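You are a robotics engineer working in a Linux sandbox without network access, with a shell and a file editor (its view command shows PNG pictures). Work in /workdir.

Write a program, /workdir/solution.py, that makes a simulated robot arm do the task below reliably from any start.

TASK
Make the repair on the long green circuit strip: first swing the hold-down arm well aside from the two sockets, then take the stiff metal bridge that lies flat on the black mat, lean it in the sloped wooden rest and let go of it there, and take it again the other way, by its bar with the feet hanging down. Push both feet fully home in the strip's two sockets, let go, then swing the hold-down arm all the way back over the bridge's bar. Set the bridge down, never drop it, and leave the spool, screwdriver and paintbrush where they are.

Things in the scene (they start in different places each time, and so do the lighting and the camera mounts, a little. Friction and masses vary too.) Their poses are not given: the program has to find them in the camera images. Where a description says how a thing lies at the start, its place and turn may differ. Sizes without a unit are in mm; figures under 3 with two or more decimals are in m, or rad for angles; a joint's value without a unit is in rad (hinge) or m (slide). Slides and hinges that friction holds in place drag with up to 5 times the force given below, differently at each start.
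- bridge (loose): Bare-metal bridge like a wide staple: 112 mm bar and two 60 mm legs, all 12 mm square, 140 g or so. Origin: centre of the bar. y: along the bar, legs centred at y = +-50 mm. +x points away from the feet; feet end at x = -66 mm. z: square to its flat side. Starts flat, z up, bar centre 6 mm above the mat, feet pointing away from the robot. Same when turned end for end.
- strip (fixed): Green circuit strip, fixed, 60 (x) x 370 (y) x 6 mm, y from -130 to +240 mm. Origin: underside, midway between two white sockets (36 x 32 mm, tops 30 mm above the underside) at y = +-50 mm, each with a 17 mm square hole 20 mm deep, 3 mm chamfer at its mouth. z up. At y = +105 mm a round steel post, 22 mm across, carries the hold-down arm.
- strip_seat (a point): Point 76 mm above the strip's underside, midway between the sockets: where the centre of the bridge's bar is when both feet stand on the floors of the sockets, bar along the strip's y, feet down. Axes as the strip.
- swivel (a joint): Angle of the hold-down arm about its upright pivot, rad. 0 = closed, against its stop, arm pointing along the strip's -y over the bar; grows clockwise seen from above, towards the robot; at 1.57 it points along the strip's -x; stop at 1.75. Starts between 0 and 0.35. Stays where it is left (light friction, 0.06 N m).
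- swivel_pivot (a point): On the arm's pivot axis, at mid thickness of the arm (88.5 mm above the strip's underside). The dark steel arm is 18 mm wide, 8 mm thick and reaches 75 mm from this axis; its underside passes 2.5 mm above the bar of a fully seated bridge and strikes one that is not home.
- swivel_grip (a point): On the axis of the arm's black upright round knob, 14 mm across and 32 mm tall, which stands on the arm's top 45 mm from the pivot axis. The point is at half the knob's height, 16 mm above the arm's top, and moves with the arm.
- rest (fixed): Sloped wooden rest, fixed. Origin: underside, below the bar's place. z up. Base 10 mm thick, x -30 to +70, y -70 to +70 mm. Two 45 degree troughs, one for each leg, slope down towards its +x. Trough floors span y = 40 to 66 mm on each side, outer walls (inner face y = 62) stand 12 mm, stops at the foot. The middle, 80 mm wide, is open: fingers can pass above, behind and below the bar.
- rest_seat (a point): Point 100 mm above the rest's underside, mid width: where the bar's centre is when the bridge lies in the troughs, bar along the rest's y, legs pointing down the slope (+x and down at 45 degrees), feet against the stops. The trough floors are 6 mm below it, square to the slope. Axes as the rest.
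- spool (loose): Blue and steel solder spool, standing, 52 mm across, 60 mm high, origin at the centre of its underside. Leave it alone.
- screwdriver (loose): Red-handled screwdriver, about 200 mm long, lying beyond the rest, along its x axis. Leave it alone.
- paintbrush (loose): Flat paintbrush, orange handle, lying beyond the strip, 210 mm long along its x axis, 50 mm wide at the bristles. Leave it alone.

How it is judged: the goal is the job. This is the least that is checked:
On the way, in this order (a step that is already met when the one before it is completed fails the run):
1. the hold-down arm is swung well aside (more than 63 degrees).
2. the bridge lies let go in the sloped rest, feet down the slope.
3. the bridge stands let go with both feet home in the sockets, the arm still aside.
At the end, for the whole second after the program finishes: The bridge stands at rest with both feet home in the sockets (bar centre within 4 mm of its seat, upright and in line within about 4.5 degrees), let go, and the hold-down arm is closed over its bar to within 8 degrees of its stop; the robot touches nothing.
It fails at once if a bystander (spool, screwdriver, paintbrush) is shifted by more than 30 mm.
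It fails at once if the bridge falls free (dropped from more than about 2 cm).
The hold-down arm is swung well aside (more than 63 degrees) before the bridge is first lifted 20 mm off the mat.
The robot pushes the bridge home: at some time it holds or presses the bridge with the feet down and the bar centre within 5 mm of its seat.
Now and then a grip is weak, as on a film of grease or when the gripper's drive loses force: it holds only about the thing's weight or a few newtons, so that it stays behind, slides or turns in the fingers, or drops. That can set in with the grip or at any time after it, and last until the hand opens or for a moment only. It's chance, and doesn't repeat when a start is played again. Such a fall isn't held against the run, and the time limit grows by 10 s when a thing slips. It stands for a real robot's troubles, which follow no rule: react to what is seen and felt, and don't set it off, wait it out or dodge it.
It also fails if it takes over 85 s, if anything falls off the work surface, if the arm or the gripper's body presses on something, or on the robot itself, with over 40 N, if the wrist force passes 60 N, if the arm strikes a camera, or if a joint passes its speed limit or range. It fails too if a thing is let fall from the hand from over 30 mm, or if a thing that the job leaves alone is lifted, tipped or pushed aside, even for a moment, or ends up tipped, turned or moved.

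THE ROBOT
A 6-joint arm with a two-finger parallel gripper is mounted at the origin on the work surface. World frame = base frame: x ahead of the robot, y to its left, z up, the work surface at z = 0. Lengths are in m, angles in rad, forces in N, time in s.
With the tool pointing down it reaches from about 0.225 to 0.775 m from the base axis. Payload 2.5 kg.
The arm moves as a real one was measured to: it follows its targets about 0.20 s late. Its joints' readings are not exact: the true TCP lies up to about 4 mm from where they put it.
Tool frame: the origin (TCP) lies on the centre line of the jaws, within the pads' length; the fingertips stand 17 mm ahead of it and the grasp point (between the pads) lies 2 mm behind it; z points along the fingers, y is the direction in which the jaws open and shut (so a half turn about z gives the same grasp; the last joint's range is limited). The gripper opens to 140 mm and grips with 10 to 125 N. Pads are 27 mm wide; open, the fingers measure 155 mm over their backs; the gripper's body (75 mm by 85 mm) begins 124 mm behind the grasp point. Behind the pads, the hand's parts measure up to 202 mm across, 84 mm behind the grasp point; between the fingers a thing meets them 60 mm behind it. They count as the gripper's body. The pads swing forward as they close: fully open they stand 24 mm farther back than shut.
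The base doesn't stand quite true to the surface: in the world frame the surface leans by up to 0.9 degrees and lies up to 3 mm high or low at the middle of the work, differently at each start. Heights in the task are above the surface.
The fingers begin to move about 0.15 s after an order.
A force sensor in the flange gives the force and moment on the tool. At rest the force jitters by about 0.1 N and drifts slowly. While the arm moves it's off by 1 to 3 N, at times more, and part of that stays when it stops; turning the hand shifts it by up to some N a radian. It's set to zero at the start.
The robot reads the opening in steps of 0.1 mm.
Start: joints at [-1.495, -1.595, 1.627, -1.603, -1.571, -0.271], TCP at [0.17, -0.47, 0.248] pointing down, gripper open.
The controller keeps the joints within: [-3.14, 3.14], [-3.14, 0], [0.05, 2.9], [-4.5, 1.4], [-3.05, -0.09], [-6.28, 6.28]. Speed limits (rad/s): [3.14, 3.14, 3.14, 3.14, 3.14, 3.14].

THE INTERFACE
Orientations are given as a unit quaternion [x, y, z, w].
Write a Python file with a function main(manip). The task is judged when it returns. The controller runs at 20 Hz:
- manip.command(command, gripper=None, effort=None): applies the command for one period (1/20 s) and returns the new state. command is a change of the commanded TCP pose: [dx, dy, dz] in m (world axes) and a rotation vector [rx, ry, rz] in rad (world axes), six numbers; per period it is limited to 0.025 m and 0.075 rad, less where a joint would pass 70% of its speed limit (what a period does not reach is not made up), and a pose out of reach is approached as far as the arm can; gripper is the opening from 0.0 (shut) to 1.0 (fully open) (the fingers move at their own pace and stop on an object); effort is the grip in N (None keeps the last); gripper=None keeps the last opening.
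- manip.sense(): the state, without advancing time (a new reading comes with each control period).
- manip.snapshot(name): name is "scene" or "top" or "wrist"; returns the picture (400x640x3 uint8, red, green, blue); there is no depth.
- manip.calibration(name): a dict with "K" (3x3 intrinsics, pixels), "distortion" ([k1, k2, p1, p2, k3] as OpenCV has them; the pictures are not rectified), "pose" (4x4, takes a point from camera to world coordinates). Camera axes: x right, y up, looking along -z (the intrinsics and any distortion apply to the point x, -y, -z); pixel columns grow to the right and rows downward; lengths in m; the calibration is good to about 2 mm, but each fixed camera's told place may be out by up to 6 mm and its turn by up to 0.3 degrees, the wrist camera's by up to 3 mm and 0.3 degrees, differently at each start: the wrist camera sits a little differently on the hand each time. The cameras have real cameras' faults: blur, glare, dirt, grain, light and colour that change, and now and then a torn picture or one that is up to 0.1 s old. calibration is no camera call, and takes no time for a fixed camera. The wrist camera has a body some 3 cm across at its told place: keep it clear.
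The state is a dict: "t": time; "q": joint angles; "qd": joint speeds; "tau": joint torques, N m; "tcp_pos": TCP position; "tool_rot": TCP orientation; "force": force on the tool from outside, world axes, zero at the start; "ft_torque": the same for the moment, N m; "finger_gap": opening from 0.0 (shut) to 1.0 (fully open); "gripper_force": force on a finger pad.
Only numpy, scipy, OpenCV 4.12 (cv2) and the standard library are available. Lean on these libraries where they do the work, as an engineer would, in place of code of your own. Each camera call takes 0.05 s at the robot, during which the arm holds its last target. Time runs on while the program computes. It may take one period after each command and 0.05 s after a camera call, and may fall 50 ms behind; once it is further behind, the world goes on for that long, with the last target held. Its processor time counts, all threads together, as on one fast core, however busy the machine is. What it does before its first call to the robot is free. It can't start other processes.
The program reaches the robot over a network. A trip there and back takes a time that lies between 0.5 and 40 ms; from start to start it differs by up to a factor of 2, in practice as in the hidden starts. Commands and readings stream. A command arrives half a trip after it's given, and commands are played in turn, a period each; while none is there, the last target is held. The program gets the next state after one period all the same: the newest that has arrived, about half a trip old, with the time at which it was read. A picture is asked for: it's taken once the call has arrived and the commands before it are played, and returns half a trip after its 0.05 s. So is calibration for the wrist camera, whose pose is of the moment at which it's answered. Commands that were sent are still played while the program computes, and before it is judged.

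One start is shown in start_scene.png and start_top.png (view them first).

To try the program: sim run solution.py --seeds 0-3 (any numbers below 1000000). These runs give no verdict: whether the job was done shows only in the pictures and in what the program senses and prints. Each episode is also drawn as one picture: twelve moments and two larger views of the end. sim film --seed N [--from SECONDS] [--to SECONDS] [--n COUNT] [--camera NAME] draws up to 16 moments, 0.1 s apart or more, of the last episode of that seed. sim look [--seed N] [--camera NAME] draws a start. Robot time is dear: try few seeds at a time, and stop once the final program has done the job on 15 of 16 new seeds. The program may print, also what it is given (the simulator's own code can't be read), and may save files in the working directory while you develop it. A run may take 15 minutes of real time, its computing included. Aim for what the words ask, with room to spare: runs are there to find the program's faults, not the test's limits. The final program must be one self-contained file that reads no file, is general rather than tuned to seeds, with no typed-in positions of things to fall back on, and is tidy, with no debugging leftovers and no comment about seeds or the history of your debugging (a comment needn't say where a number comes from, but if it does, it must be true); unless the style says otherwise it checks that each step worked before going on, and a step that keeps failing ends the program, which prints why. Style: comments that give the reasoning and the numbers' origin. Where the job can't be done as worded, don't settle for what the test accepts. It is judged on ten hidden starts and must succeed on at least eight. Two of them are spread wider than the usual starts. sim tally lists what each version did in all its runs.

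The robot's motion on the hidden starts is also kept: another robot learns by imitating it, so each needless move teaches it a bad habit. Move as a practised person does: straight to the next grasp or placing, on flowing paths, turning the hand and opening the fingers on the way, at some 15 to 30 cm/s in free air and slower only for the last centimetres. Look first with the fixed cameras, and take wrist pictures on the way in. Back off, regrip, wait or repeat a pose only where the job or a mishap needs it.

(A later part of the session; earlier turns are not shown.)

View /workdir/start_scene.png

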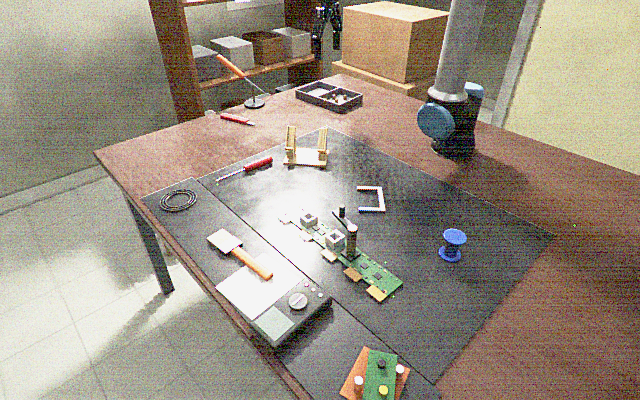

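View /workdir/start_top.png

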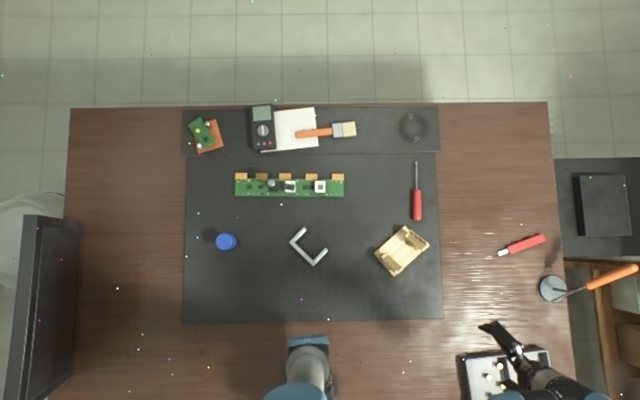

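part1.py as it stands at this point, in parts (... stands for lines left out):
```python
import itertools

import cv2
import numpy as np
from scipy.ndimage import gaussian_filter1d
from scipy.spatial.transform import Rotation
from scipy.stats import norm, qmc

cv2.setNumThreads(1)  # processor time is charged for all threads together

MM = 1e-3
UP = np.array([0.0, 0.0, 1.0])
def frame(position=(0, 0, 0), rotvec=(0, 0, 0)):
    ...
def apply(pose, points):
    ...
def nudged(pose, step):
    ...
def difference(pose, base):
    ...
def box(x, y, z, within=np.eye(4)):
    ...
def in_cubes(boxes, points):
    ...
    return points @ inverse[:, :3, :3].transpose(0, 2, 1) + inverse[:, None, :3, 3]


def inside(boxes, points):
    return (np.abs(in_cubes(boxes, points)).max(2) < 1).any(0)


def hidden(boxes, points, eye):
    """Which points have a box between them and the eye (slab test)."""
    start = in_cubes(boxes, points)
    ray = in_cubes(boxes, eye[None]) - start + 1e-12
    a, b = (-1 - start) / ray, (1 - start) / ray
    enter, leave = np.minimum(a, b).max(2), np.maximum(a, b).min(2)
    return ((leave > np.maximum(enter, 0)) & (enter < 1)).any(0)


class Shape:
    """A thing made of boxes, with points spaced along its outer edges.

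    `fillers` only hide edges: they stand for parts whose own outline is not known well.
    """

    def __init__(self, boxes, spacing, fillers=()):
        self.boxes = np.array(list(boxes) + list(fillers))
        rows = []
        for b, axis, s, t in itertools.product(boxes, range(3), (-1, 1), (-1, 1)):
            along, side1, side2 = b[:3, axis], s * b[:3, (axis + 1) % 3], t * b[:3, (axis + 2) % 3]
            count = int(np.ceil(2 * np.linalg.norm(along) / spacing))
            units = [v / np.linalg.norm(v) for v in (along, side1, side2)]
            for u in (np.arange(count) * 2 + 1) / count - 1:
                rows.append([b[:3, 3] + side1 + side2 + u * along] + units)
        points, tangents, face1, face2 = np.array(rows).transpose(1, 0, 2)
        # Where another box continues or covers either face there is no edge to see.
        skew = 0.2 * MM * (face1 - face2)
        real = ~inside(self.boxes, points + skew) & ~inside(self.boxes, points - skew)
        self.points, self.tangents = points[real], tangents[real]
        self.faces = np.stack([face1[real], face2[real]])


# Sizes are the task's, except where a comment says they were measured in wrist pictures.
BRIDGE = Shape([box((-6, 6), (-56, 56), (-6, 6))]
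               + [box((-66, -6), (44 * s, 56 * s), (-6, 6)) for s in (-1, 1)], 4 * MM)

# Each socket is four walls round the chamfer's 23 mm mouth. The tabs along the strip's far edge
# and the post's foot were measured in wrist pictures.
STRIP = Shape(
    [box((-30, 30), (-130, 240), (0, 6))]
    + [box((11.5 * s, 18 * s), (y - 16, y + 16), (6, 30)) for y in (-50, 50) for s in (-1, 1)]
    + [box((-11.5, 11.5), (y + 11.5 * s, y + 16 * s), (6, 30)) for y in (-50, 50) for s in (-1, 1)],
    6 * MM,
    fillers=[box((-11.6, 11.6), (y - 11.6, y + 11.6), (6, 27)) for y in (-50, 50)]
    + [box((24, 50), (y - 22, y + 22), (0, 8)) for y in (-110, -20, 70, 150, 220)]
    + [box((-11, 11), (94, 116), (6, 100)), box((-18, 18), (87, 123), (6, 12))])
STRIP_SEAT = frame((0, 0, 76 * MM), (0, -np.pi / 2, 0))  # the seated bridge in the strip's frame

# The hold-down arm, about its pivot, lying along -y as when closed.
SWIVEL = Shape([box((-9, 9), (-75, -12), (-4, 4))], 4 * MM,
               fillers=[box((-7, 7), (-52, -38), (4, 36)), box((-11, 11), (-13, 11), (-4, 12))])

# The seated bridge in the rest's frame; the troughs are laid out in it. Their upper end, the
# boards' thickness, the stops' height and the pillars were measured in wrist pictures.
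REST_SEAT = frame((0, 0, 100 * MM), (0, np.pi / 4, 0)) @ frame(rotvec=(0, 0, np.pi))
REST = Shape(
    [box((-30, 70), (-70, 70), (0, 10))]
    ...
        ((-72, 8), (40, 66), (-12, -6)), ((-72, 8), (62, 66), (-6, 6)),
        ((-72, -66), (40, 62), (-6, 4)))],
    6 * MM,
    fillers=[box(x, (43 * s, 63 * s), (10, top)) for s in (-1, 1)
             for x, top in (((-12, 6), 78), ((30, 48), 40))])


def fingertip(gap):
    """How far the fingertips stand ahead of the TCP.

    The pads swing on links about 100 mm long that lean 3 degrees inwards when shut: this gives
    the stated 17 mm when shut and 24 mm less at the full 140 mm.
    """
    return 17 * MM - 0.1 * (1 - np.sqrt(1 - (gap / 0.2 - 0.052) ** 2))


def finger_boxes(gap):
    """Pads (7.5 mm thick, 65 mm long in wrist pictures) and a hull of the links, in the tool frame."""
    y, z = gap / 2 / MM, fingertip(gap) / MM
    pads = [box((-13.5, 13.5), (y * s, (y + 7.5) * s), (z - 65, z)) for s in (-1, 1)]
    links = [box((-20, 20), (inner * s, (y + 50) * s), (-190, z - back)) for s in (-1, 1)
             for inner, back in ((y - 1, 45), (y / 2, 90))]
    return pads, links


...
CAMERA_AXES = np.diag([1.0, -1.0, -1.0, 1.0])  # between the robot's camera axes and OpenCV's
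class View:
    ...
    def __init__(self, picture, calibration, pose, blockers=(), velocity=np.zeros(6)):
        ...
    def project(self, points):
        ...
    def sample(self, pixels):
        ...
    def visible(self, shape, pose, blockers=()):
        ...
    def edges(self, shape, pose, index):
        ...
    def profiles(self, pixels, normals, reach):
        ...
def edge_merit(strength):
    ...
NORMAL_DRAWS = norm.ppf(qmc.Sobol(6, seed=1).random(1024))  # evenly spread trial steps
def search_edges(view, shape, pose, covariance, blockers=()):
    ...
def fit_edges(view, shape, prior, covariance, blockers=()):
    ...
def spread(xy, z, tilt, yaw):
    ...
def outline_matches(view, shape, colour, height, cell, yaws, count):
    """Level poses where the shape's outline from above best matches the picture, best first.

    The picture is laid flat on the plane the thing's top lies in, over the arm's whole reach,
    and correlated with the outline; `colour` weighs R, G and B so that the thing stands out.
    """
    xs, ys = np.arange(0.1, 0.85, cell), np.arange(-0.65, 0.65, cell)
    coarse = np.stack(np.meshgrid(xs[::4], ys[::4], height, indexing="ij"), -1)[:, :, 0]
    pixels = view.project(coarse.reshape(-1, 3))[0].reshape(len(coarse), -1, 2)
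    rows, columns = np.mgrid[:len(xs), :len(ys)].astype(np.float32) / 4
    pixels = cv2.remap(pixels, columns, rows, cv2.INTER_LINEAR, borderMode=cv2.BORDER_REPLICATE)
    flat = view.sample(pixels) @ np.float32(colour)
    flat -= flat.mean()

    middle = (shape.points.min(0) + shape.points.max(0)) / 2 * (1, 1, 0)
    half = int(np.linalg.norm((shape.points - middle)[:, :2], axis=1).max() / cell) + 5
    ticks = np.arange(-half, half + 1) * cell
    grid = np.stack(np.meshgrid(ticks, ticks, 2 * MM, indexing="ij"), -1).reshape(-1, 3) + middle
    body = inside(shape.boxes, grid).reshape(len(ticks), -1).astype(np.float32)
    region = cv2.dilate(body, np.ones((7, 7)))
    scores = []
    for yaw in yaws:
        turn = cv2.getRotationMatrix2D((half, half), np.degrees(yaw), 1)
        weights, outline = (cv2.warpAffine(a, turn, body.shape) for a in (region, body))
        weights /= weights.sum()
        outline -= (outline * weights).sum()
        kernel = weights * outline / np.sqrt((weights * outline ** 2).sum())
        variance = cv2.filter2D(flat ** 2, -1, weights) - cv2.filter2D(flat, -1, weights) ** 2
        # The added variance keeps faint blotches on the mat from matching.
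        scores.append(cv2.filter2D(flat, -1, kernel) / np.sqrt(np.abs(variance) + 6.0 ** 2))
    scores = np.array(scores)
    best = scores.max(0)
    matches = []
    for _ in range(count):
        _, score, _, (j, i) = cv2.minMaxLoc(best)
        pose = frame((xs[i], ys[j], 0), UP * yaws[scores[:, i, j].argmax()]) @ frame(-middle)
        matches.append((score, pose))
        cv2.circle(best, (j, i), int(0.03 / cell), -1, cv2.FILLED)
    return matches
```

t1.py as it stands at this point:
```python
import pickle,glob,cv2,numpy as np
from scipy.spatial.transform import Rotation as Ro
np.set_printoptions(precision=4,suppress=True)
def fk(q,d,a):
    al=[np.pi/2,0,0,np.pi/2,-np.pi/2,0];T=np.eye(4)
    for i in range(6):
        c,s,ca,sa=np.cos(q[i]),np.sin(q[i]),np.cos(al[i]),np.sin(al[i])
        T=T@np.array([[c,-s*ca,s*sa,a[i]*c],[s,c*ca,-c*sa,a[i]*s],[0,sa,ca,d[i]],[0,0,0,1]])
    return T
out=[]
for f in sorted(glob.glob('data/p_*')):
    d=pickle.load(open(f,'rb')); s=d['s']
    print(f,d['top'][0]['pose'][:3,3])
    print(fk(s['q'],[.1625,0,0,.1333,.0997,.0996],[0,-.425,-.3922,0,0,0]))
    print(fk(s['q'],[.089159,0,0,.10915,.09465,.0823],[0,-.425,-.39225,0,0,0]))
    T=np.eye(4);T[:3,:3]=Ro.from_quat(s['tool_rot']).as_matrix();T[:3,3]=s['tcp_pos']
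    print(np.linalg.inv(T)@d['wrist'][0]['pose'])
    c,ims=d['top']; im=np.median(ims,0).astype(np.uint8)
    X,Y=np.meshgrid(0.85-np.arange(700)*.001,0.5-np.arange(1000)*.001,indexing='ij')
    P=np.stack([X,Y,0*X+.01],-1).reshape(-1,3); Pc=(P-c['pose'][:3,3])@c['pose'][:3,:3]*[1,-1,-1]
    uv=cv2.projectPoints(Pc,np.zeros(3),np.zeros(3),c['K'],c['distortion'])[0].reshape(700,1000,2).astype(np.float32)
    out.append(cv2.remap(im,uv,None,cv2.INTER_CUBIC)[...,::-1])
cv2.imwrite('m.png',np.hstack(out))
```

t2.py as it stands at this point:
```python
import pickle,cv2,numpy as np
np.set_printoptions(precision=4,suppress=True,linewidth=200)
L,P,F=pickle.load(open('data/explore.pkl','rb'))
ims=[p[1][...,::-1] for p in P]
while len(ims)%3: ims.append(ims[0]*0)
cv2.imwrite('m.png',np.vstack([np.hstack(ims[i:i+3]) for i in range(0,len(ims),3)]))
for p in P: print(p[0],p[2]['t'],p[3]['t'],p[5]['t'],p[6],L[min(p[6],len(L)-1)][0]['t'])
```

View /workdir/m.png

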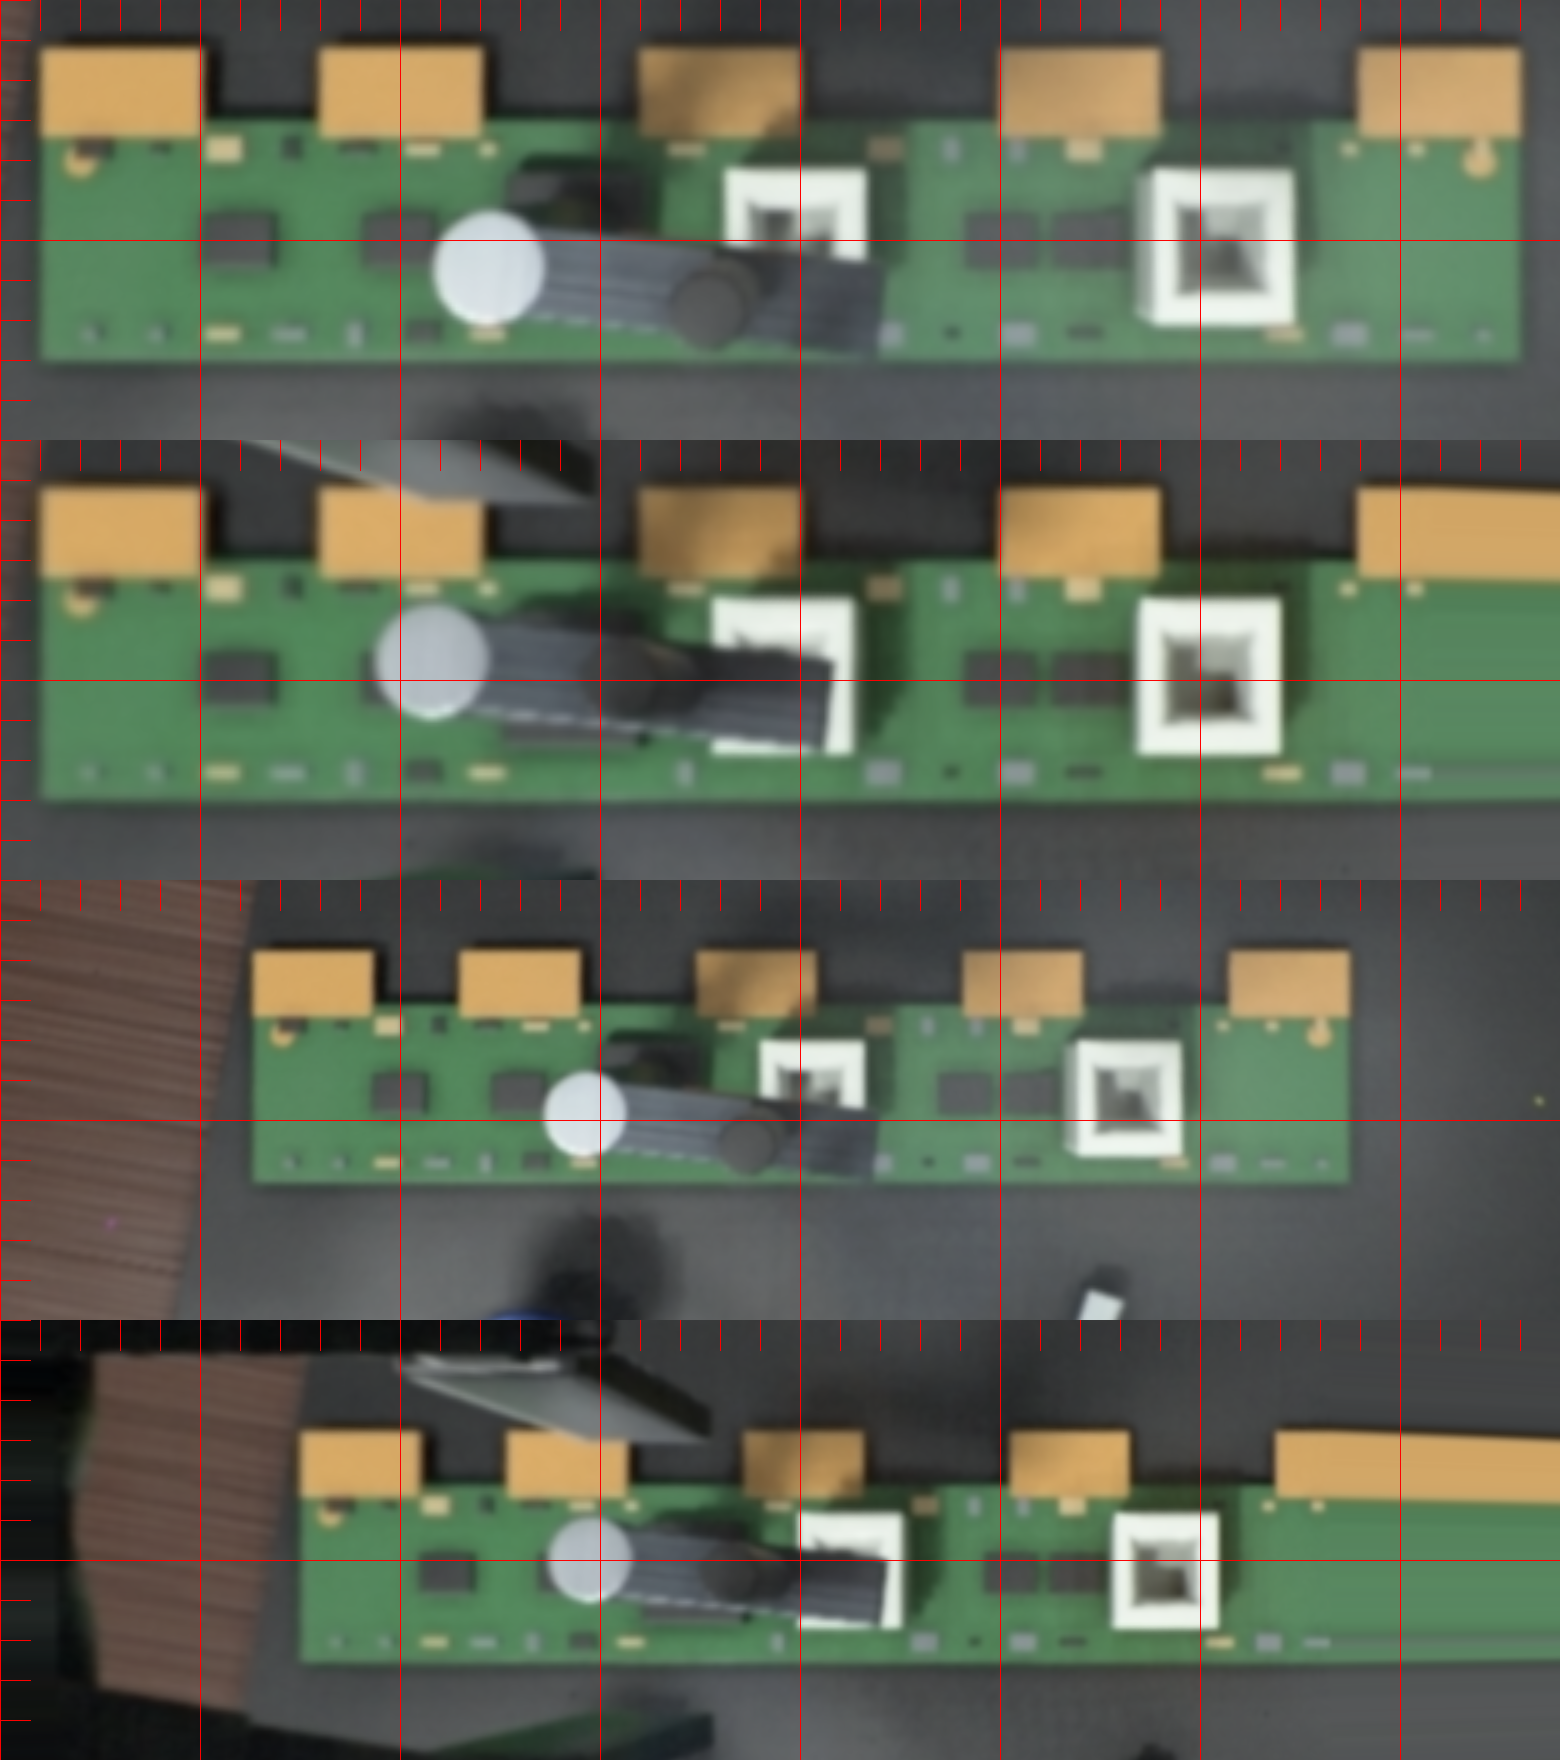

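```bash
cd /workdir; python3 - <<'E'
s=open('part1.py').read()
a=s.index("# Each socket is");b=s.index("STRIP_SEAT =")
s=s[:a]+'''# Each socket is four walls round the chamfer's 23 mm mouth. The tabs along the strip's far edge
# and the post's foot and height were measured in wrist pictures.
STRIP = Shape(
    [box((-30, 30), (-130, 240), (0, 6))]
    + [box((11.5 * s, 18 * s), (y - 16, y + 16), (6, 30)) for y in (-50, 50) for s in (-1, 1)]
    + [box((-11.5, 11.5), (y + 11.5 * s, y + 16 * s), (6, 30)) for y in (-50, 50) for s in (-1, 1)]
    + [box((26, 48), (y - 20, y + 20), (5, 7)) for y in (-110, -20, 70, 150, 220)],
    7 * MM,
    fillers=[box((-11.6, 11.6), (y - 11.6, y + 11.6), (6, 27)) for y in (-50, 50)]
    + [box((-11, 11), (94, 116), (6, 98)), box((-18, 18), (87, 123), (6, 12))])
'''+s[b:]
s=s.replace("box((-11, 11), (-13, 11), (-4, 12))","box((-11, 11), (-13, 11), (-4, 10))")
s=s.replace('''

def fingertip(gap)''','''
SPOOL = Shape([box((-26, 26), (-26, 26), (0, 60))], 30 * MM)


def fingertip(gap)''')
s=s.replace('''    links = [box((-20, 20), (inner * s, (y + 50) * s), (-190, z - back)) for s in (-1, 1)
             for inner, back in ((y - 1, 45), (y / 2, 90))]
''','''    links = [box((-19, 19), (inner * s, outer * s), (-190, z - back)) for s in (-1, 1)
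             for inner, outer, back in ((y - 1, y + 15, 50), (y, y + 33, 65), (y / 2, y + 45, 100))]
''')
s=s.replace('''def hidden(boxes''','''def clearance(boxes, points):
    """Each point's distance from the nearest box; 0 inside one."""
    half_sizes = np.linalg.norm(boxes[:, :3, :3], axis=1)[:, None]
    beyond = np.maximum(np.abs(in_cubes(boxes, points)) - 1, 0) * half_sizes
    return np.sqrt(np.einsum("bpk,bpk->bp", beyond, beyond).min(0))


def hidden(boxes''')
s=s.replace("np.arange(0.1, 0.85, cell), np.arange(-0.65, 0.65, cell)","np.arange(0.15, 0.86, cell), np.arange(-0.6, 0.6, cell)")
s=s.replace('''    body = inside(shape.boxes, grid).reshape(len(ticks), -1).astype(np.float32)
    region = cv2.dilate(body, np.ones((7, 7)))
''','''    body = inside(shape.boxes, grid).reshape(len(ticks), -1).astype(np.float32)
    region = cv2.dilate(body, np.ones((7, 7)))
    # What sits on the strip's 6 mm board hides its green.
    body[inside(shape.boxes[1:], grid + 4.5 * MM * UP).reshape(body.shape)] = 0
''')
s=s.replace("    return (np.abs(in_cubes(boxes, points)).max(2) < 1).any(0)","    return (np.abs(in_cubes(boxes, points)) < 1).all(2).any(0)")
s=s.replace('''    enter, leave = np.minimum(a, b).max(2), np.maximum(a, b).min(2)
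''','''    enter = np.maximum.reduce(np.minimum(a, b).transpose(2, 0, 1).copy())
    leave = np.minimum.reduce(np.maximum(a, b).transpose(2, 0, 1).copy())
''')
s=s.replace("import itertools\n","import itertools\nfrom collections import deque\n").replace("from scipy.ndimage","from scipy.interpolate import BSpline\nfrom scipy.ndimage").replace("import Rotation","import Rotation, Slerp")
open('part1.py','w').write(s)
E
cat > part2.py <<'E'


class Estimate:
    """What is known of a thing's pose, in the coordinates in which the robot reads its own."""

    def __init__(self, shape, pose, covariance):
        self.shape, self.pose, self.covariance = shape, pose, covariance

    def boxes(self):
        return list(self.pose @ self.shape.boxes)

    def update(self, view, blockers=()):
        """Kalman update from a wrist picture; returns whether the thing was seen in it.

        A picture may be up to 0.1 s old, so it counts for little along the camera's motion.
        """
        lever = self.pose[:3, 3] - view.pose[:3, 3]
        motion = np.r_[view.velocity[:3] + np.cross(view.velocity[3:], lever), view.velocity[3:]]
        total = self.covariance + spread(0.3, 0.5, 0.2, 0.1) + 0.03 ** 2 * np.outer(motion, motion)
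        pose, fitted, support = fit_edges(view, self.shape, self.pose, total, blockers)
        if support < SEEN:
            return False
        gain = self.covariance @ np.linalg.inv(total)
        self.pose = nudged(self.pose, gain @ difference(pose, self.pose))
        self.covariance = self.covariance - gain @ (total - fitted) @ gain.T
        return True


def find(views, shape, colour, height, cell, yaws, variants=(np.eye(4),)):
    """The thing's estimate from the fixed cameras, or None.

    Outline matches from one view after the other, each in all its `variants`, are fitted to the
    edges in every view, until one is borne out.
    """
    best, best_support = None, 0
    for view in views:
        for score, match in outline_matches(view, shape, colour, height, cell, np.radians(yaws), 2):
            if score < 0.35:
                break
            for variant in variants:
                fits = [fit_edges(v, shape, match @ variant, spread(7, 2, 0.3, 4)) for v in views]
                support = score + np.mean([fit[2] for fit in fits])
                if support > best_support:
                    best, best_support = fits[views.index(view)][0], support
            if best_support > 1.25:
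                return Estimate(shape, best, FIXED_CAMERA_ERROR)
    return Estimate(shape, best, FIXED_CAMERA_ERROR) if best_support > 0.9 else None


SEEN = 0.45  # share of an outline that must lie on edges of the picture
# Told camera place (6 mm) and turn (0.3 degrees at 1.2 m), joint readings (4 mm), table height
# (3 mm) and lean (0.9 degrees), all taken together as standard deviations.
FIXED_CAMERA_ERROR = spread(6, 4, 0.6, 1.5)


# ---------------------------------------------------------------- motion

PERIOD = 0.05
FULL_GAP = 140 * MM
CRUISE = 0.28     # m/s in free air
TURN_RATE = 1.2   # rad/s; with the base turning too, the last joint stays under its cap of 2.2
TAPER = 4.0       # 1/s: speed per distance from either end of a move
# Contacts are stiff (30 N/mm, measured on the mat) and a stop takes effect 0.15 s late, so
# whatever is meant to touch does so at this speed.
CREEP = 0.009
POINTING_DOWN = Rotation.from_rotvec((np.pi, 0, 0))


def coordinates(pose):
    """x, y, z, yaw, pitch, roll of a hand pose, the last two zero when it points down.

    Yaw is kept within half a turn of -60 degrees, the middle of the job's yaws, so that moves
    never wind up the last joint.
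    """
    yaw, pitch, roll = (Rotation.from_matrix(pose[:3, :3]) * POINTING_DOWN).as_euler("ZYX")
    return np.r_[pose[:3, 3], (yaw + 4 * np.pi / 3) % (2 * np.pi) - 4 * np.pi / 3, pitch, roll]


def orientation(coords):
    return Rotation.from_euler("ZYX", coords[..., 3:]) * POINTING_DOWN


def hand_pose(coords):
    return frame(coords[:3], orientation(coords).as_rotvec())


def shifted(coords, offset):
    return coords + np.r_[offset, 0, 0, 0]


def curve(*controls):
    """A quadratic B-spline: it leaves and arrives along its first and last legs."""
    knots = np.r_[0, 0, np.linspace(0, 1, len(controls) - 1), 1, 1]
    return BSpline(knots, np.array(controls), 2)(np.linspace(0, 1, 150))


def distances(points):
    return np.r_[0, np.cumsum(np.linalg.norm(np.diff(points[:, :3], axis=0), axis=1))]


def timed(points, first=0.06, last=0.03):
    """One point per period along a path, starting and ending at the given speeds."""
    gone = distances(points)
    speed = np.minimum(np.minimum(first + 2 * TAPER * gone, last + TAPER * (gone[-1] - gone)), CRUISE)
    turn = np.linalg.norm(np.diff(points[:, 3:], axis=0), axis=1)
    times = np.r_[0, np.cumsum(np.maximum(np.diff(gone) / speed[1:], turn / TURN_RATE) + 1e-9)]
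    ticks = np.linspace(0, times[-1], int(times[-1] / PERIOD) + 2)[1:]
    return np.stack([np.interp(ticks, times, column) for column in points.T], 1)


class Failure(Exception):
    """The job cannot go on."""


class Mishap(Exception):
    """A step went wrong in a way that a fresh look and another try can mend."""


class Arm:
    """Streams a path to the robot, smoothed, and lets it be corrected or cut short on the way."""

    SMOOTHING = np.hanning(8)[1:-1] / np.hanning(8).sum()  # ramps speeds over 0.3 s

    def __init__(self, manip):
        self.manip = manip
        self.states = deque([manip.sense()], maxlen=12)
        self.opening, self.effort = FULL_GAP, 20.0
        self.watch = None  # called after every period; may raise Mishap
        self.sent = coordinates(self.pose())
        self.path = np.empty((0, 6))
        self.recent = deque([self.sent] * len(self.SMOOTHING), maxlen=len(self.SMOOTHING))

    @property
    def state(self):
        return self.states[-1]

    @property
    def gap(self):
        return self.state["finger_gap"] * FULL_GAP

    @property
    def goal(self):
        return self.path[-1] if len(self.path) else self.recent[-1]

    def pose(self, time=None):
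        """The hand's measured pose: the newest, or at a time a little while ago."""
        times, unique = np.unique([s["t"] for s in self.states], return_index=True)
        if time is None or len(times) < 2:
            return frame(self.state["tcp_pos"], Rotation.from_quat(self.state["tool_rot"]).as_rotvec())
        states, time = [self.states[i] for i in unique], np.clip(time, times[0], times[-1])
        position = [np.interp(time, times, [s["tcp_pos"][k] for s in states]) for k in range(3)]
        turn = Slerp(times, Rotation.from_quat([s["tool_rot"] for s in states]))(time)
        return frame(position, turn.as_rotvec())

    def step(self):
        self.recent.append(self.path[0] if len(self.path) else self.recent[-1])
        self.path = self.path[1:]
        target = self.SMOOTHING @ np.array(self.recent)
        turn = (orientation(target) * orientation(self.sent).inv()).as_rotvec()
        self.states.append(self.manip.command(np.r_[target[:3] - self.sent[:3], turn],
                                              gripper=self.opening / FULL_GAP, effort=self.effort))
        self.sent = target
        if self.watch:
            self.watch()

    def follow(self, points):
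        self.path = np.vstack([self.path, points])

    def correct(self, change):
        """Shift what is left of the path, blending the shift in at an easy pace."""
        count = 2 + int(max(np.linalg.norm(change[:3]) / 0.06, np.linalg.norm(change[3:]) / 0.4) / PERIOD)
        self.follow([self.goal] * max(1, count - len(self.path)))
        self.path = self.path + np.minimum(np.arange(1, len(self.path) + 1) / count, 1)[:, None] * change

    def brake(self):
        """Drop the rest of the path and come to a smooth stop."""
        self.path = self.path[:0]

    def halt(self):
        """Stop where the hand is now, taking back the lead that the target has on it."""
        self.brake()
        self.recent.extend([coordinates(self.pose())] * len(self.recent))

    def remaining(self, goal=None):
        """How far the hand is from its goal; a radian counts as 0.1 m."""
        error = coordinates(self.pose()) - (self.goal if goal is None else goal)
        return np.linalg.norm(error * (1, 1, 1, 0.1, 0.1, 0.1))

    def run(self, until):
        """Go on until the condition holds (True) or the path has been over for a second."""
        idle = 0
        while not until():
            self.step()
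            idle += not len(self.path)
            if idle > 20:
                return False
        return True

    def near(self, distance, goal=None):
        if not self.run(lambda: self.remaining(goal) < distance):
            raise Failure("the arm cannot reach the pose it was sent to")

    def feel(self, direction, threshold):
        """Finish the path, but halt (True) if it meets resistance against the given direction.

        The sensor's offset changes with the hand's turn, so the force is taken from here on.
        """
        offset = np.median([s["force"] for s in list(self.states)[-5:]], axis=0)

        def resisted():
            force = self.state["force"] - offset
            return -force @ direction > threshold or np.linalg.norm(force) > 3 * threshold

        self.run(lambda: resisted() or self.remaining() < 0.7 * MM)
        if resisted():
            self.halt()
        return resisted()

    def grip(self, width, effort):
        """Close the fingers; returns whether they came to rest on something of that width."""
        self.opening, self.effort = 0.0, effort
        for count in range(25):
            self.step()
            if count > 3 and abs(self.state["finger_gap"] - self.states[-2]["finger_gap"]) < 0.002:
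                break
        return abs(self.gap - width) < 1.5 * MM

    def release(self, opening):
        """Open the fingers; returns once the pads are off the thing, while they still move."""
        self.watch, self.opening = None, opening
        clear = min(self.gap + 3 * MM, opening - 2 * MM)
        self.run(lambda: self.gap > clear)


# ---------------------------------------------------------------- the job

BAR, KNOB = 12 * MM, 14 * MM
OPENING = 36 * MM       # 11 mm to spare each side, and narrow enough to work beside the strip
PIVOT_OPENING = 50 * MM  # for turning about the bar, whose diagonal is 17 mm
BAR_GRIP = 25.0         # N: ample for 140 g, yet the bar slides in the pads before 60 N is reached
KNOB_GRIP = 10.0        # N: the pads push the knob, which has to turn and slide between them
ASIDE = 1.5             # rad: far past the 1.1 asked for and well short of the stop at 1.75
PICTURE_AGE = 0.06      # s before the reading that comes with it, measured on moving pictures
TRIES = 5

# The hand in the bridge's frame. Flat grasp: jaws across the bar, fingertips 3.5 mm above the
# mat. Upright grasp: fingers along the legs, the bar 2 mm behind the TCP, at the grasp point.
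FLAT_GRASP = (frame((0, 0, fingertip(BAR) - 2.5 * MM), (0, 0, np.pi / 2))
              @ frame(rotvec=(np.pi, 0, 0)))
UPRIGHT_GRASP = frame((-2 * MM, 0, 0), (0, np.pi / 2, 0)) @ frame(rotvec=(0, 0, np.pi / 2)) @ frame(
    rotvec=(np.pi, 0, 0))
END_FOR_END = frame(rotvec=(np.pi, 0, 0))  # leaves the bridge looking the same


class Job:
    def __init__(self, manip):
        self.manip, self.arm = manip, Arm(manip)
        self.lens = manip.calibration("wrist")
        self.mount = np.linalg.inv(self.arm.pose()) @ self.lens["pose"]
        self.held = None  # the bridge's estimate in the hand's frame while it is gripped
        self.angle = 0.175  # of the hold-down arm: mid-range of its start until it is seen
        self.leave = 0.02 * UP  # the straight way out of where the hand is

    # ---- seeing

    def fixed_views(self):
        calibrations = {name: self.manip.calibration(name) for name in ("top", "scene")}
        return [View(self.manip.snapshot(name), c, c["pose"]) for name, c in calibrations.items()]

    def look(self):
        """A wrist view, placed where the hand was when the picture was taken."""
        picture = self.manip.snapshot("wrist")
        self.arm.states.append(self.manip.sense())
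        time = self.arm.state["t"] - PICTURE_AGE
        hand, earlier = self.arm.pose(time), self.arm.pose(time - 0.1)
        blockers = list(hand @ np.vstack(finger_boxes(self.arm.gap)))
        return View(picture, self.lens, hand @ self.mount, blockers,
                    difference(hand @ self.mount, earlier @ self.mount) / 0.1)

    def calibrate_mount(self):
        """The pads show where the wrist camera really sits, which is told only to 3 mm."""
        pads, links = finger_boxes(self.arm.gap)
        shape = Shape(pads, 3 * MM, links)
        for _ in range(3):
            view = View(self.manip.snapshot("wrist"), self.lens, self.mount)
            pose, _, support = fit_edges(view, shape, np.eye(4), spread(2, 2, 0.2, 0.2))
            if support > 0.35:
                self.mount = np.linalg.inv(pose) @ self.mount
                return
        print("The pads do not show in the wrist picture; using the camera's told place.")

    def find_bridge(self, views):
        return find(views, BRIDGE, (0.3, 0.4, 0.3), BAR, 6 * MM, np.arange(0, 360, 15),
                    [frame(BAR / 2 * UP)])

    def survey(self):
        self.strip = self.rest = self.bridge = None
        for _ in range(3):
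            views = self.fixed_views()
            # The strip's -x side faces the robot. The rest's base looks the same turned half
            # about its middle, so the troughs have to tell which way it faces.
            self.strip = self.strip or find(views, STRIP, (-0.8, 1, -0.2), 6 * MM, 9 * MM,
                                            np.arange(-50, 51, 5))
            self.rest = self.rest or find(views, REST, (0.7, 0.7, -1), 10 * MM, 9 * MM,
                                          np.arange(0, 180, 12),
                                          [np.eye(4), frame((40 * MM, 0, 0), np.pi * UP)])
            self.bridge = self.bridge or self.find_bridge(views)
            if self.strip and self.rest and self.bridge:
                break
        else:
            raise Failure("the fixed cameras do not show the strip, the rest and the bridge")
        self.spool = outline_matches(views[0], SPOOL, (-0.7, -0.3, 1), 60 * MM, 9 * MM, [0], 1)[0][1]
        self.calibrate_mount()

    def swivel(self, angle):
        return self.strip.pose @ frame((0, 105 * MM, 88.5 * MM), -angle * UP)

    def see_strip(self, view):
        """Refine the strip's pose and the hold-down arm's angle."""
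        seen = self.strip.update(view, self.swivel(self.angle) @ SWIVEL.boxes)
        self.arm.step()
        expected = self.swivel(self.angle)
        pose, _, support = fit_edges(view, SWIVEL, expected, spread(0.5, 0.5, 0.1, 7))
        if seen and support > SEEN:
            self.angle -= difference(pose, expected)[5]
        return seen

    def held_boxes(self, view):
        return view.pose @ np.linalg.inv(self.mount) @ self.held.pose @ BRIDGE.boxes

    def see_held(self, view):
        """Refine where the bridge sits in the hand."""
        hand = view.pose @ np.linalg.inv(self.mount)
        view = copy.copy(view)
        view.pose, view.velocity = self.mount, np.zeros(6)
        view.blockers = list(np.linalg.inv(hand) @ np.array(view.blockers))
        return self.held.update(view)

    # ---- moving

    def obstacles(self):
        return np.array([*self.strip.boxes(), *self.rest.boxes(), *self.spool @ SPOOL.boxes,
                         *self.swivel(self.angle) @ SWIVEL.boxes])

    def hand_points(self, gap):
        points = Shape(sum(finger_boxes(gap), []), 25 * MM).points
        return points[points[:, 2] > -0.15]

    def route(self, goal, run_in):
        """The shortest of a few arcs to the goal that keeps hand and load 12 mm from everything.

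        It leaves straight along self.leave and arrives straight against `run_in`. Near its two
        ends the hand is meant to be close to things, so only the middle is checked.
        """
        start, obstacles = self.arm.goal, self.obstacles()
        points = self.hand_points(OPENING if self.held is None else BAR)
        if self.held:
            points = np.vstack([points, apply(self.held.pose, BRIDGE.points[::7])])
        away = -0.06 * self.strip.pose[:3, 0]  # out from under the hold-down arm
        routes = [curve(start, shifted(start, 0.4 * self.leave),
                        shifted(start, 1.6 * self.leave + rise * UP + lean * away),
                        shifted(goal, 1.6 * run_in + drop * UP), shifted(goal, 0.4 * run_in), goal)
                  for rise, drop, lean in ((0.02, 0.01, 0), (0.06, 0.03, 0), (0.10, 0.05, 0),
                                           (0.06, 0.03, 1), (0.15, 0.09, 0), (0.15, 0.09, 1))]
        margins = []
        for route in routes:
            gone = distances(route)
            stations = route[np.searchsorted(gone, np.linspace(
                min(0.045, gone[-1] / 2), max(gone[-1] - 0.045, gone[-1] / 2), 14))]
            swept = (points @ orientation(stations).as_matrix().transpose(0, 2, 1)
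                     + stations[:, None, :3]).reshape(-1, 3)
            swept = swept[swept[:, 2] < 0.15]  # nothing on the mat is taller
            margins.append(min(clearance(obstacles, swept).min(initial=1), swept[:, 2].min(initial=1) - 0.01))
            if margins[-1] > 12 * MM:
                break
        return routes[int(np.argmax(margins))]

    def approach(self, aim, run_in, see, looks, overtravel=0.0, last=0.03):
        """Travel to aim(), correcting it by wrist pictures taken at the given distances from it.

        With `overtravel` the path creeps on past the aim. Returns before the end of the path,
        with the aim as it then stands.
        """
        goal = aim()
        self.arm.follow(timed(self.route(goal, run_in), last=last))
        steps = np.arange(1, overtravel / (CREEP * PERIOD))[:, None] * CREEP * PERIOD
        self.arm.follow(goal - steps * np.r_[run_in / np.linalg.norm(run_in), 0, 0, 0])
        seen = False
        for distance in looks:
            self.arm.near(distance, goal)
            for _ in range(3):
                seen |= see(self.look())
                if seen:
                    break
                self.arm.step()
            else:
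                self.arm.halt()
                raise Mishap("the wrist camera does not show what the hand is heading for")
            self.arm.correct(aim() - goal)
            goal = aim()
        return goal

    def watch_grip(self):
        if self.arm.gap < BAR - 4 * MM:
            self.arm.brake()
            raise Mishap("the bridge slipped out of the fingers")

    def take_bridge(self):
        """Close on the bar; the pads then centre it and square it to themselves."""
        if not self.arm.grip(BAR, BAR_GRIP):
            raise Mishap("the fingers did not close on the bar")
        pose = np.linalg.inv(self.arm.pose()) @ self.bridge.pose
        square = np.round(pose[:3, :3])
        pitch = Rotation.from_matrix(pose[:3, :3] @ square.T).as_rotvec()[1]
        pose[:3, :3], pose[1, 3] = frame(rotvec=(0, pitch, 0))[:3, :3] @ square, 0
        self.held = Estimate(BRIDGE, pose, np.diag(
            np.r_[np.array([1.5, 0.2, 0.7]) * MM, np.radians([0.3, 0.7, 0.2])] ** 2))
        self.arm.watch = self.watch_grip

    def let_go(self, opening):
        self.bridge = Estimate(BRIDGE, self.arm.pose() @ self.held.pose, spread(2, 2, 1, 1))
        self.held = None
        self.arm.release(opening)

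    # ---- the steps

    def knob_grasp(self, angle):
        """Fingertips 11 mm above the arm and so clear of the post's cap.

        The hand turns 0.7 as far as the arm, which keeps the pads within 26 degrees of square
        to the knob's way.
        """
        position = apply(self.swivel(angle), (0, -45 * MM, 15 * MM + fingertip(KNOB)))
        yaw = np.arctan2(self.strip.pose[1, 0], self.strip.pose[0, 0]) - np.pi / 2 - 0.7 * angle
        return np.r_[position, yaw, 0, 0]

    def take_knob(self, looks):
        self.arm.opening = OPENING
        self.approach(lambda: self.knob_grasp(self.angle), 0.03 * UP, self.see_strip, looks)
        self.arm.near(2.5 * MM)
        self.leave = 0.03 * UP
        if not self.arm.grip(KNOB, KNOB_GRIP):
            raise Mishap("the fingers did not close on the knob")

    def arc(self, angle):
        ends = self.knob_grasp(self.angle), self.knob_grasp(angle)
        angles = np.linspace(self.angle, angle, 20)
        return np.array([self.knob_grasp(a) for a in angles])

    def swing_aside(self):
        self.take_knob(looks=(0.13, 0.05))
        self.arm.follow(timed(self.arc(ASIDE)))
        self.arm.near(5 * MM)
        self.angle = ASIDE
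        if abs(self.arm.gap - KNOB) > 2 * MM:
            raise Mishap("the knob slipped out of the fingers")
        self.arm.release(OPENING)

    def pick_flat(self):
        if self.bridge.pose[2, 2] < 0:
            self.bridge.pose = self.bridge.pose @ END_FOR_END
        points, obstacles = self.hand_points(OPENING), self.obstacles()

        def room(grasp):
            column = [apply(self.bridge.pose @ frame(h * UP) @ grasp, points) for h in (0, 0.015, 0.03)]
            return min(clearance(obstacles, np.vstack(column)).min(), 8 * MM)

        # The middle of the bar unless something stands in the way; 16 mm off it the fingers
        # still pass between the troughs with 10 mm to spare.
        grasp = max((frame((0, y * MM, 0)) @ FLAT_GRASP for y in (0, 8, -8, 16, -16)), key=room)
        self.arm.opening = OPENING
        normal = self.bridge.pose[:3, 2]
        self.approach(lambda: coordinates(self.bridge.pose @ grasp), 0.03 * normal,
                      self.bridge.update, looks=(0.11, 0.04), last=0.015)
        self.leave = 0.02 * UP
        if self.arm.feel(-normal, 5):
            self.arm.follow([shifted(self.arm.goal, 2 * MM * normal)])  # off whatever it touched
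            self.arm.near(0.7 * MM)
        self.take_bridge()

    def lay_in_rest(self):
        def aim():
            # The feet stay 1.5 mm short of the stops: the jaws cannot give in that direction.
            seat = self.rest.pose @ REST_SEAT @ frame((1.5 * MM, 0, 0))
            return coordinates(seat @ np.linalg.inv(self.held.pose))

        def see(view):
            seen = self.rest.update(view, self.held_boxes(view))
            self.arm.step()
            self.see_held(view)
            return seen

        normal = (self.rest.pose @ REST_SEAT)[:3, 2]
        goal = self.approach(aim, 0.035 * normal, see, (0.11, 0.045), overtravel=4 * MM, last=CREEP)
        self.arm.near(0.02, goal)
        touched = self.arm.feel(-normal, 3)
        height = (self.arm.state["tcp_pos"] - goal[:3]) @ normal
        print("rest", touched, height)
        self.leave = 0.03 * normal
        if height > 5 * MM:
            raise Mishap("the bridge met something before it lay in the troughs")
        self.let_go(PIVOT_OPENING)

    def regrip(self):
        """Swing the open hand a quarter turn about the bar, through the rest's open middle."""
        seat = self.rest.pose @ REST_SEAT
        along = np.clip(apply(np.linalg.inv(seat), self.bridge.pose[:3, 3])[1], -6 * MM, 6 * MM)
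        self.bridge.pose = seat @ frame((0, along, 0))
        goal = coordinates(self.bridge.pose @ UPRIGHT_GRASP)
        self.arm.follow(timed(np.linspace(self.arm.goal, goal, 40)))
        self.arm.near(0.02)
        # The joint readings' error turns with the hand, so the rest seems to have moved a little.
        self.rest.covariance = self.rest.covariance + spread(2, 2, 0.3, 0.3)
        for _ in range(3):
            view = self.look()
            self.rest.update(view, self.bridge.boxes())
            self.arm.step()
            seat = self.rest.pose @ REST_SEAT
            axes = np.kron(np.eye(2), seat[:3, :3])
            freedom = np.diag(np.r_[np.array([1, 2, 0.4]) * MM, np.radians([0.2, 0.2, 0.5])] ** 2)
            self.bridge = Estimate(BRIDGE, seat @ frame((0, along, 0)), axes @ freedom @ axes.T)
            if self.bridge.update(view, self.rest.boxes()):
                break
        else:
            raise Mishap("the bridge does not lie in the rest")
        # Half a millimetre high, so that the pads lift the bar rather than press it on the floors.
        self.arm.correct(coordinates(self.bridge.pose @ frame(0.5 * MM * UP) @ UPRIGHT_GRASP) - goal)
        self.arm.opening = OPENING
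        self.arm.near(2 * MM)
        self.leave = 0.025 * UP
        self.take_bridge()

    def insert(self):
        def aim():
            return coordinates(self.strip.pose @ STRIP_SEAT @ np.linalg.inv(self.held.pose))

        def see(view):
            seen = self.strip.update(view, [*self.held_boxes(view), *self.swivel(self.angle) @ SWIVEL.boxes])
            self.arm.step()
            self.see_held(view)
            return seen

        self.strip.covariance = self.strip.covariance + spread(0.7, 0.7, 0.1, 0.1)
        goal = self.approach(aim, 0.04 * UP, see, (0.13, 0.06), overtravel=4 * MM, last=CREEP)
        self.arm.near(0.035, goal)
        touched = self.arm.feel(-UP, 5)
        height = self.arm.state["tcp_pos"][2] - goal[2]
        print("insert", touched, height)
        self.leave = 0.04 * UP
        if height > 5 * MM:
            raise Mishap("the feet met something before they were home")
        self.let_go(OPENING)

    def swing_closed(self):
        self.take_knob(looks=())
        self.arm.follow(timed(self.arc(0.02), last=CREEP))
        self.angle = 0.02
        self.arm.follow(timed(self.arc(-0.08), CREEP, CREEP))
        self.arm.near(9 * MM, self.knob_grasp(0))
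        touched = self.arm.feel(self.strip.pose[:3, 0], 5)
        knob = apply(np.linalg.inv(self.swivel(0)), self.arm.state["tcp_pos"])
        self.angle = np.arctan2(-knob[0], -knob[1])
        print("closed", touched, self.angle)
        self.arm.release(OPENING)
        self.arm.follow(timed(np.linspace(self.arm.goal, shifted(self.arm.goal, 0.06 * UP), 20)))
        self.arm.near(2 * MM)

    def run(self):
        self.survey()
        self.swing_aside()
        self.pick_flat()
        self.lay_in_rest()
        self.regrip()
        self.insert()
        self.swing_closed()


def main(manip):
    try:
        Job(manip).run()
    except (Failure, Mishap) as failure:
        print(f"Stopped: {failure}.")
E
sed -i 's/^import itertools/import copy\nimport itertools/' part1.py
cat > hooks.py <<'E'

# ---- development hooks
import pickle, time, sys, os, traceback
np.set_printoptions(precision=1, suppress=True, linewidth=200)
LOG={'steps':[], 'fits':[], 'views':[], 'marks':[]}
_fit=fit_edges
def fit_edges(view, shape, prior, cov, blockers=()):
    r=_fit(view,shape,prior,cov,blockers)
    name=[k for k in('BRIDGE','STRIP','REST','SWIVEL') if globals()[k] is shape] or ['HAND']
    LOG['fits'].append(dict(name=name[0],t=M.m.sense()['t'],pic=len(LOG['views'])-1,K=view.K,dist=view.distortion,pose=view.pose,vel=view.velocity,blk=list(view.blockers)+list(blockers),prior=prior,cov=cov,res=r,raw=view.raw,by=sys._getframe(1).f_code.co_name))
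    return r
_vi=View.__init__
def vi(self,picture,*a,**k):
    _vi(self,picture,*a,**k); self.raw=picture
View.__init__=vi
class Wrap:
    def __init__(s,m): s.m=m
    def __getattr__(s,k): return getattr(s.m,k)
    def command(s,c,gripper=None,effort=None):
        st=s.m.command(c,gripper=gripper,effort=effort); LOG['steps'].append((st,np.array(c),gripper,effort)); return st
    def snapshot(s,n):
        im=s.m.snapshot(n); LOG['views'].append((n,im,s.m.sense())); return im
def mark(n):
    f=getattr(Job,n)
    def g(self,*a,**k):
        LOG['marks'].append((n,M.m.sense()['t'])); return f(self,*a,**k)
    setattr(Job,n,g)
for n in 'survey swing_aside pick_flat lay_in_rest regrip insert swing_closed recover'.split():
    if hasattr(Job,n): mark(n)
_main=main
def main(manip):
    global M
    M=Wrap(manip); key='%.4f'%manip.calibration('top')['pose'][1,3]
    try: _main(M)
    except Exception: traceback.print_exc(file=sys.stdout)
    finally:
        name='data/r_%d.pkl'%int(time.time()*10%1e7)
        pickle.dump(LOG,open(name,'wb')); print(name,' '.join('%s@%.1f'%m for m in LOG['marks']))
E
cat > mk.sh <<'E'
cat part1.py part2.py > solution.py; cat solution.py hooks.py > dev.py
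E
sh mk.sh; cat > t7.py <<'E'
from solution import *
import pickle,time,glob
np.set_printoptions(precision=3,suppress=True,linewidth=200)
L,P,F=pickle.load(open('data/explore.pkl','rb'))
class M:
    def sense(s): return P[0][3]
    def calibration(s,n): return P[0][4] if n=='wrist' else F[n][0]
    def snapshot(s,n): return P[0][1] if n=='wrist' else F[n][1]
j=Job(M());t=time.process_time();j.survey();print(time.process_time()-t)
for e in(j.strip,j.rest,j.bridge): print(e.pose[:3,3],np.degrees(np.arctan2(e.pose[1,0],e.pose[0,0])))
print(j.spool[:3,3])
d=lambda c:np.r_[c[:3],np.degrees(c[3:])]
print(d(j.knob_grasp(.1)),d(coordinates(j.bridge.pose@FLAT_GRASP)),d(coordinates(j.rest.pose@REST_SEAT@FLAT_GRASP)),d(coordinates(j.rest.pose@REST_SEAT@UPRIGHT_GRASP)),d(coordinates(j.strip.pose@STRIP_SEAT@UPRIGHT_GRASP)),sep='\n')
t=time.process_time();print(len(j.hand_points(.036)),time.process_time()-t);r=j.route(j.knob_grasp(.1),.03*UP);print(time.process_time()-t,len(timed(r)))
import cProfile;cProfile.run('j.survey()',sort='cumtime')
E
OPENBLAS_NUM_THREADS=1 python3 t7.py | head -50
```

```text
0.46629724299999986
[ 0.592  0.186 -0.   ] 10.337716962500853
[ 0.486 -0.263  0.001] 51.5173074420998
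[0.462 0.087 0.006] 172.78208565747755
[0.465 0.309 0.   ]
[  0.577   0.244   0.12  -83.673   0.      0.   ]
[  0.462   0.087   0.021 -97.218   0.04   -0.005]
[  0.493  -0.256   0.111 -38.483   0.2   -44.954]
[  0.487  -0.263   0.099 -38.483   0.2    45.046]
[  0.592   0.186   0.074 100.338  -0.03   -0.   ]
100 0.00431875699999984
0.009831659999999909 74
         43218 function calls in 0.629 seconds

   Ordered by: cumulative time

   ncalls  tottime  percall  cumtime  percall filename:lineno(function)
        1    0.000    0.000    0.629    0.629 {built-in method builtins.exec}
        1    0.001    0.001    0.629    0.629 <string>:1(<module>)
        1    0.000    0.000    0.628    0.628 solution.py:629(survey)
        3    0.000    0.000    0.586    0.195 solution.py:362(find)
        4    0.010    0.002    0.338    0.085 solution.py:293(outline_matches)
      183    0.303    0.002    0.303    0.002 {filter2D}
        9    0.010    0.001    0.274    0.030 solution.py:252(fit_edges)
        9    0.064    0.007    0.192    0.021 solution.py:224(search_edges)
        1    0.000    0.000    0.177    0.177 solution.py:625(find_bridge)
       81    0.014    0.000    0.062    0.001 solution.py:202(profiles)
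       81    0.005    0.000    0.036    0.000 solution.py:193(edges)
       81    0.002    0.000    0.033    0.000 {built-in method builtins.sum}
      324    0.013    0.000    0.032    0.000 solution.py:211(<genexpr>)
        1    0.000    0.000    0.028    0.028 solution.py:613(calibrate_mount)
     1245    0.028    0.000    0.028    0.000 {method 'reduce' of 'numpy.ufunc' objects}
       18    0.004    0.000    0.022    0.001 solution.py:178(visible)
       81    0.008    0.000    0.022    0.000 solution.py:38(difference)
       85    0.002    0.000    0.020    0.000 solution.py:166(project)
      247    0.001    0.000    0.020    0.000 solution.py:173(sample)
      251    0.018    0.000    0.018    0.000 {remap}
      228    0.000    0.000    0.015    0.000 {method 'mean' of 'numpy.ndarray' objects}
      241    0.003    0.000    0.015    0.000 _methods.py:117(_mean)
       85    0.014    0.000    0.014    0.000 {projectPoints}
       18    0.009    0.000    0.012    0.001 solution.py:67(hidden)
        3    0.000    0.000    0.012    0.004 solution.py:161(__init__)
      225    0.000    0.000    0.011    0.000 fromnumeric.py:51(_wrapfunc)
       81    0.003    0.000    0.011    0.000 fromnumeric.py:2241(clip)
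        3    0.010    0.003    0.010    0.003 {GaussianBlur}
        1    0.000    0.000    0.010    0.010 solution.py:599(fixed_views)
      390    0.001    0.000    0.009    0.000 {method 'sum' of 'numpy.ndarray' objects}
      390    0.000    0.000    0.009    0.000 _methods.py:49(_sum)
       45    0.002    0.000    0.009    0.000 _function_base_impl.py:2700(cov)
      177    0.003    0.000    0.008    0.000 _linalg.py:557(inv)
Traceback (most recent call last):
  File "/workdir/t7.py", line 15, in <module>
    import cProfile;cProfile.run('j.survey()',sort='cumtime')
                    ~~~~~~~~~~~~^^^^^^^^^^^^^^^^^^^^^^^^^^^^^
BrokenPipeError: [Errno 32] Broken pipe
```

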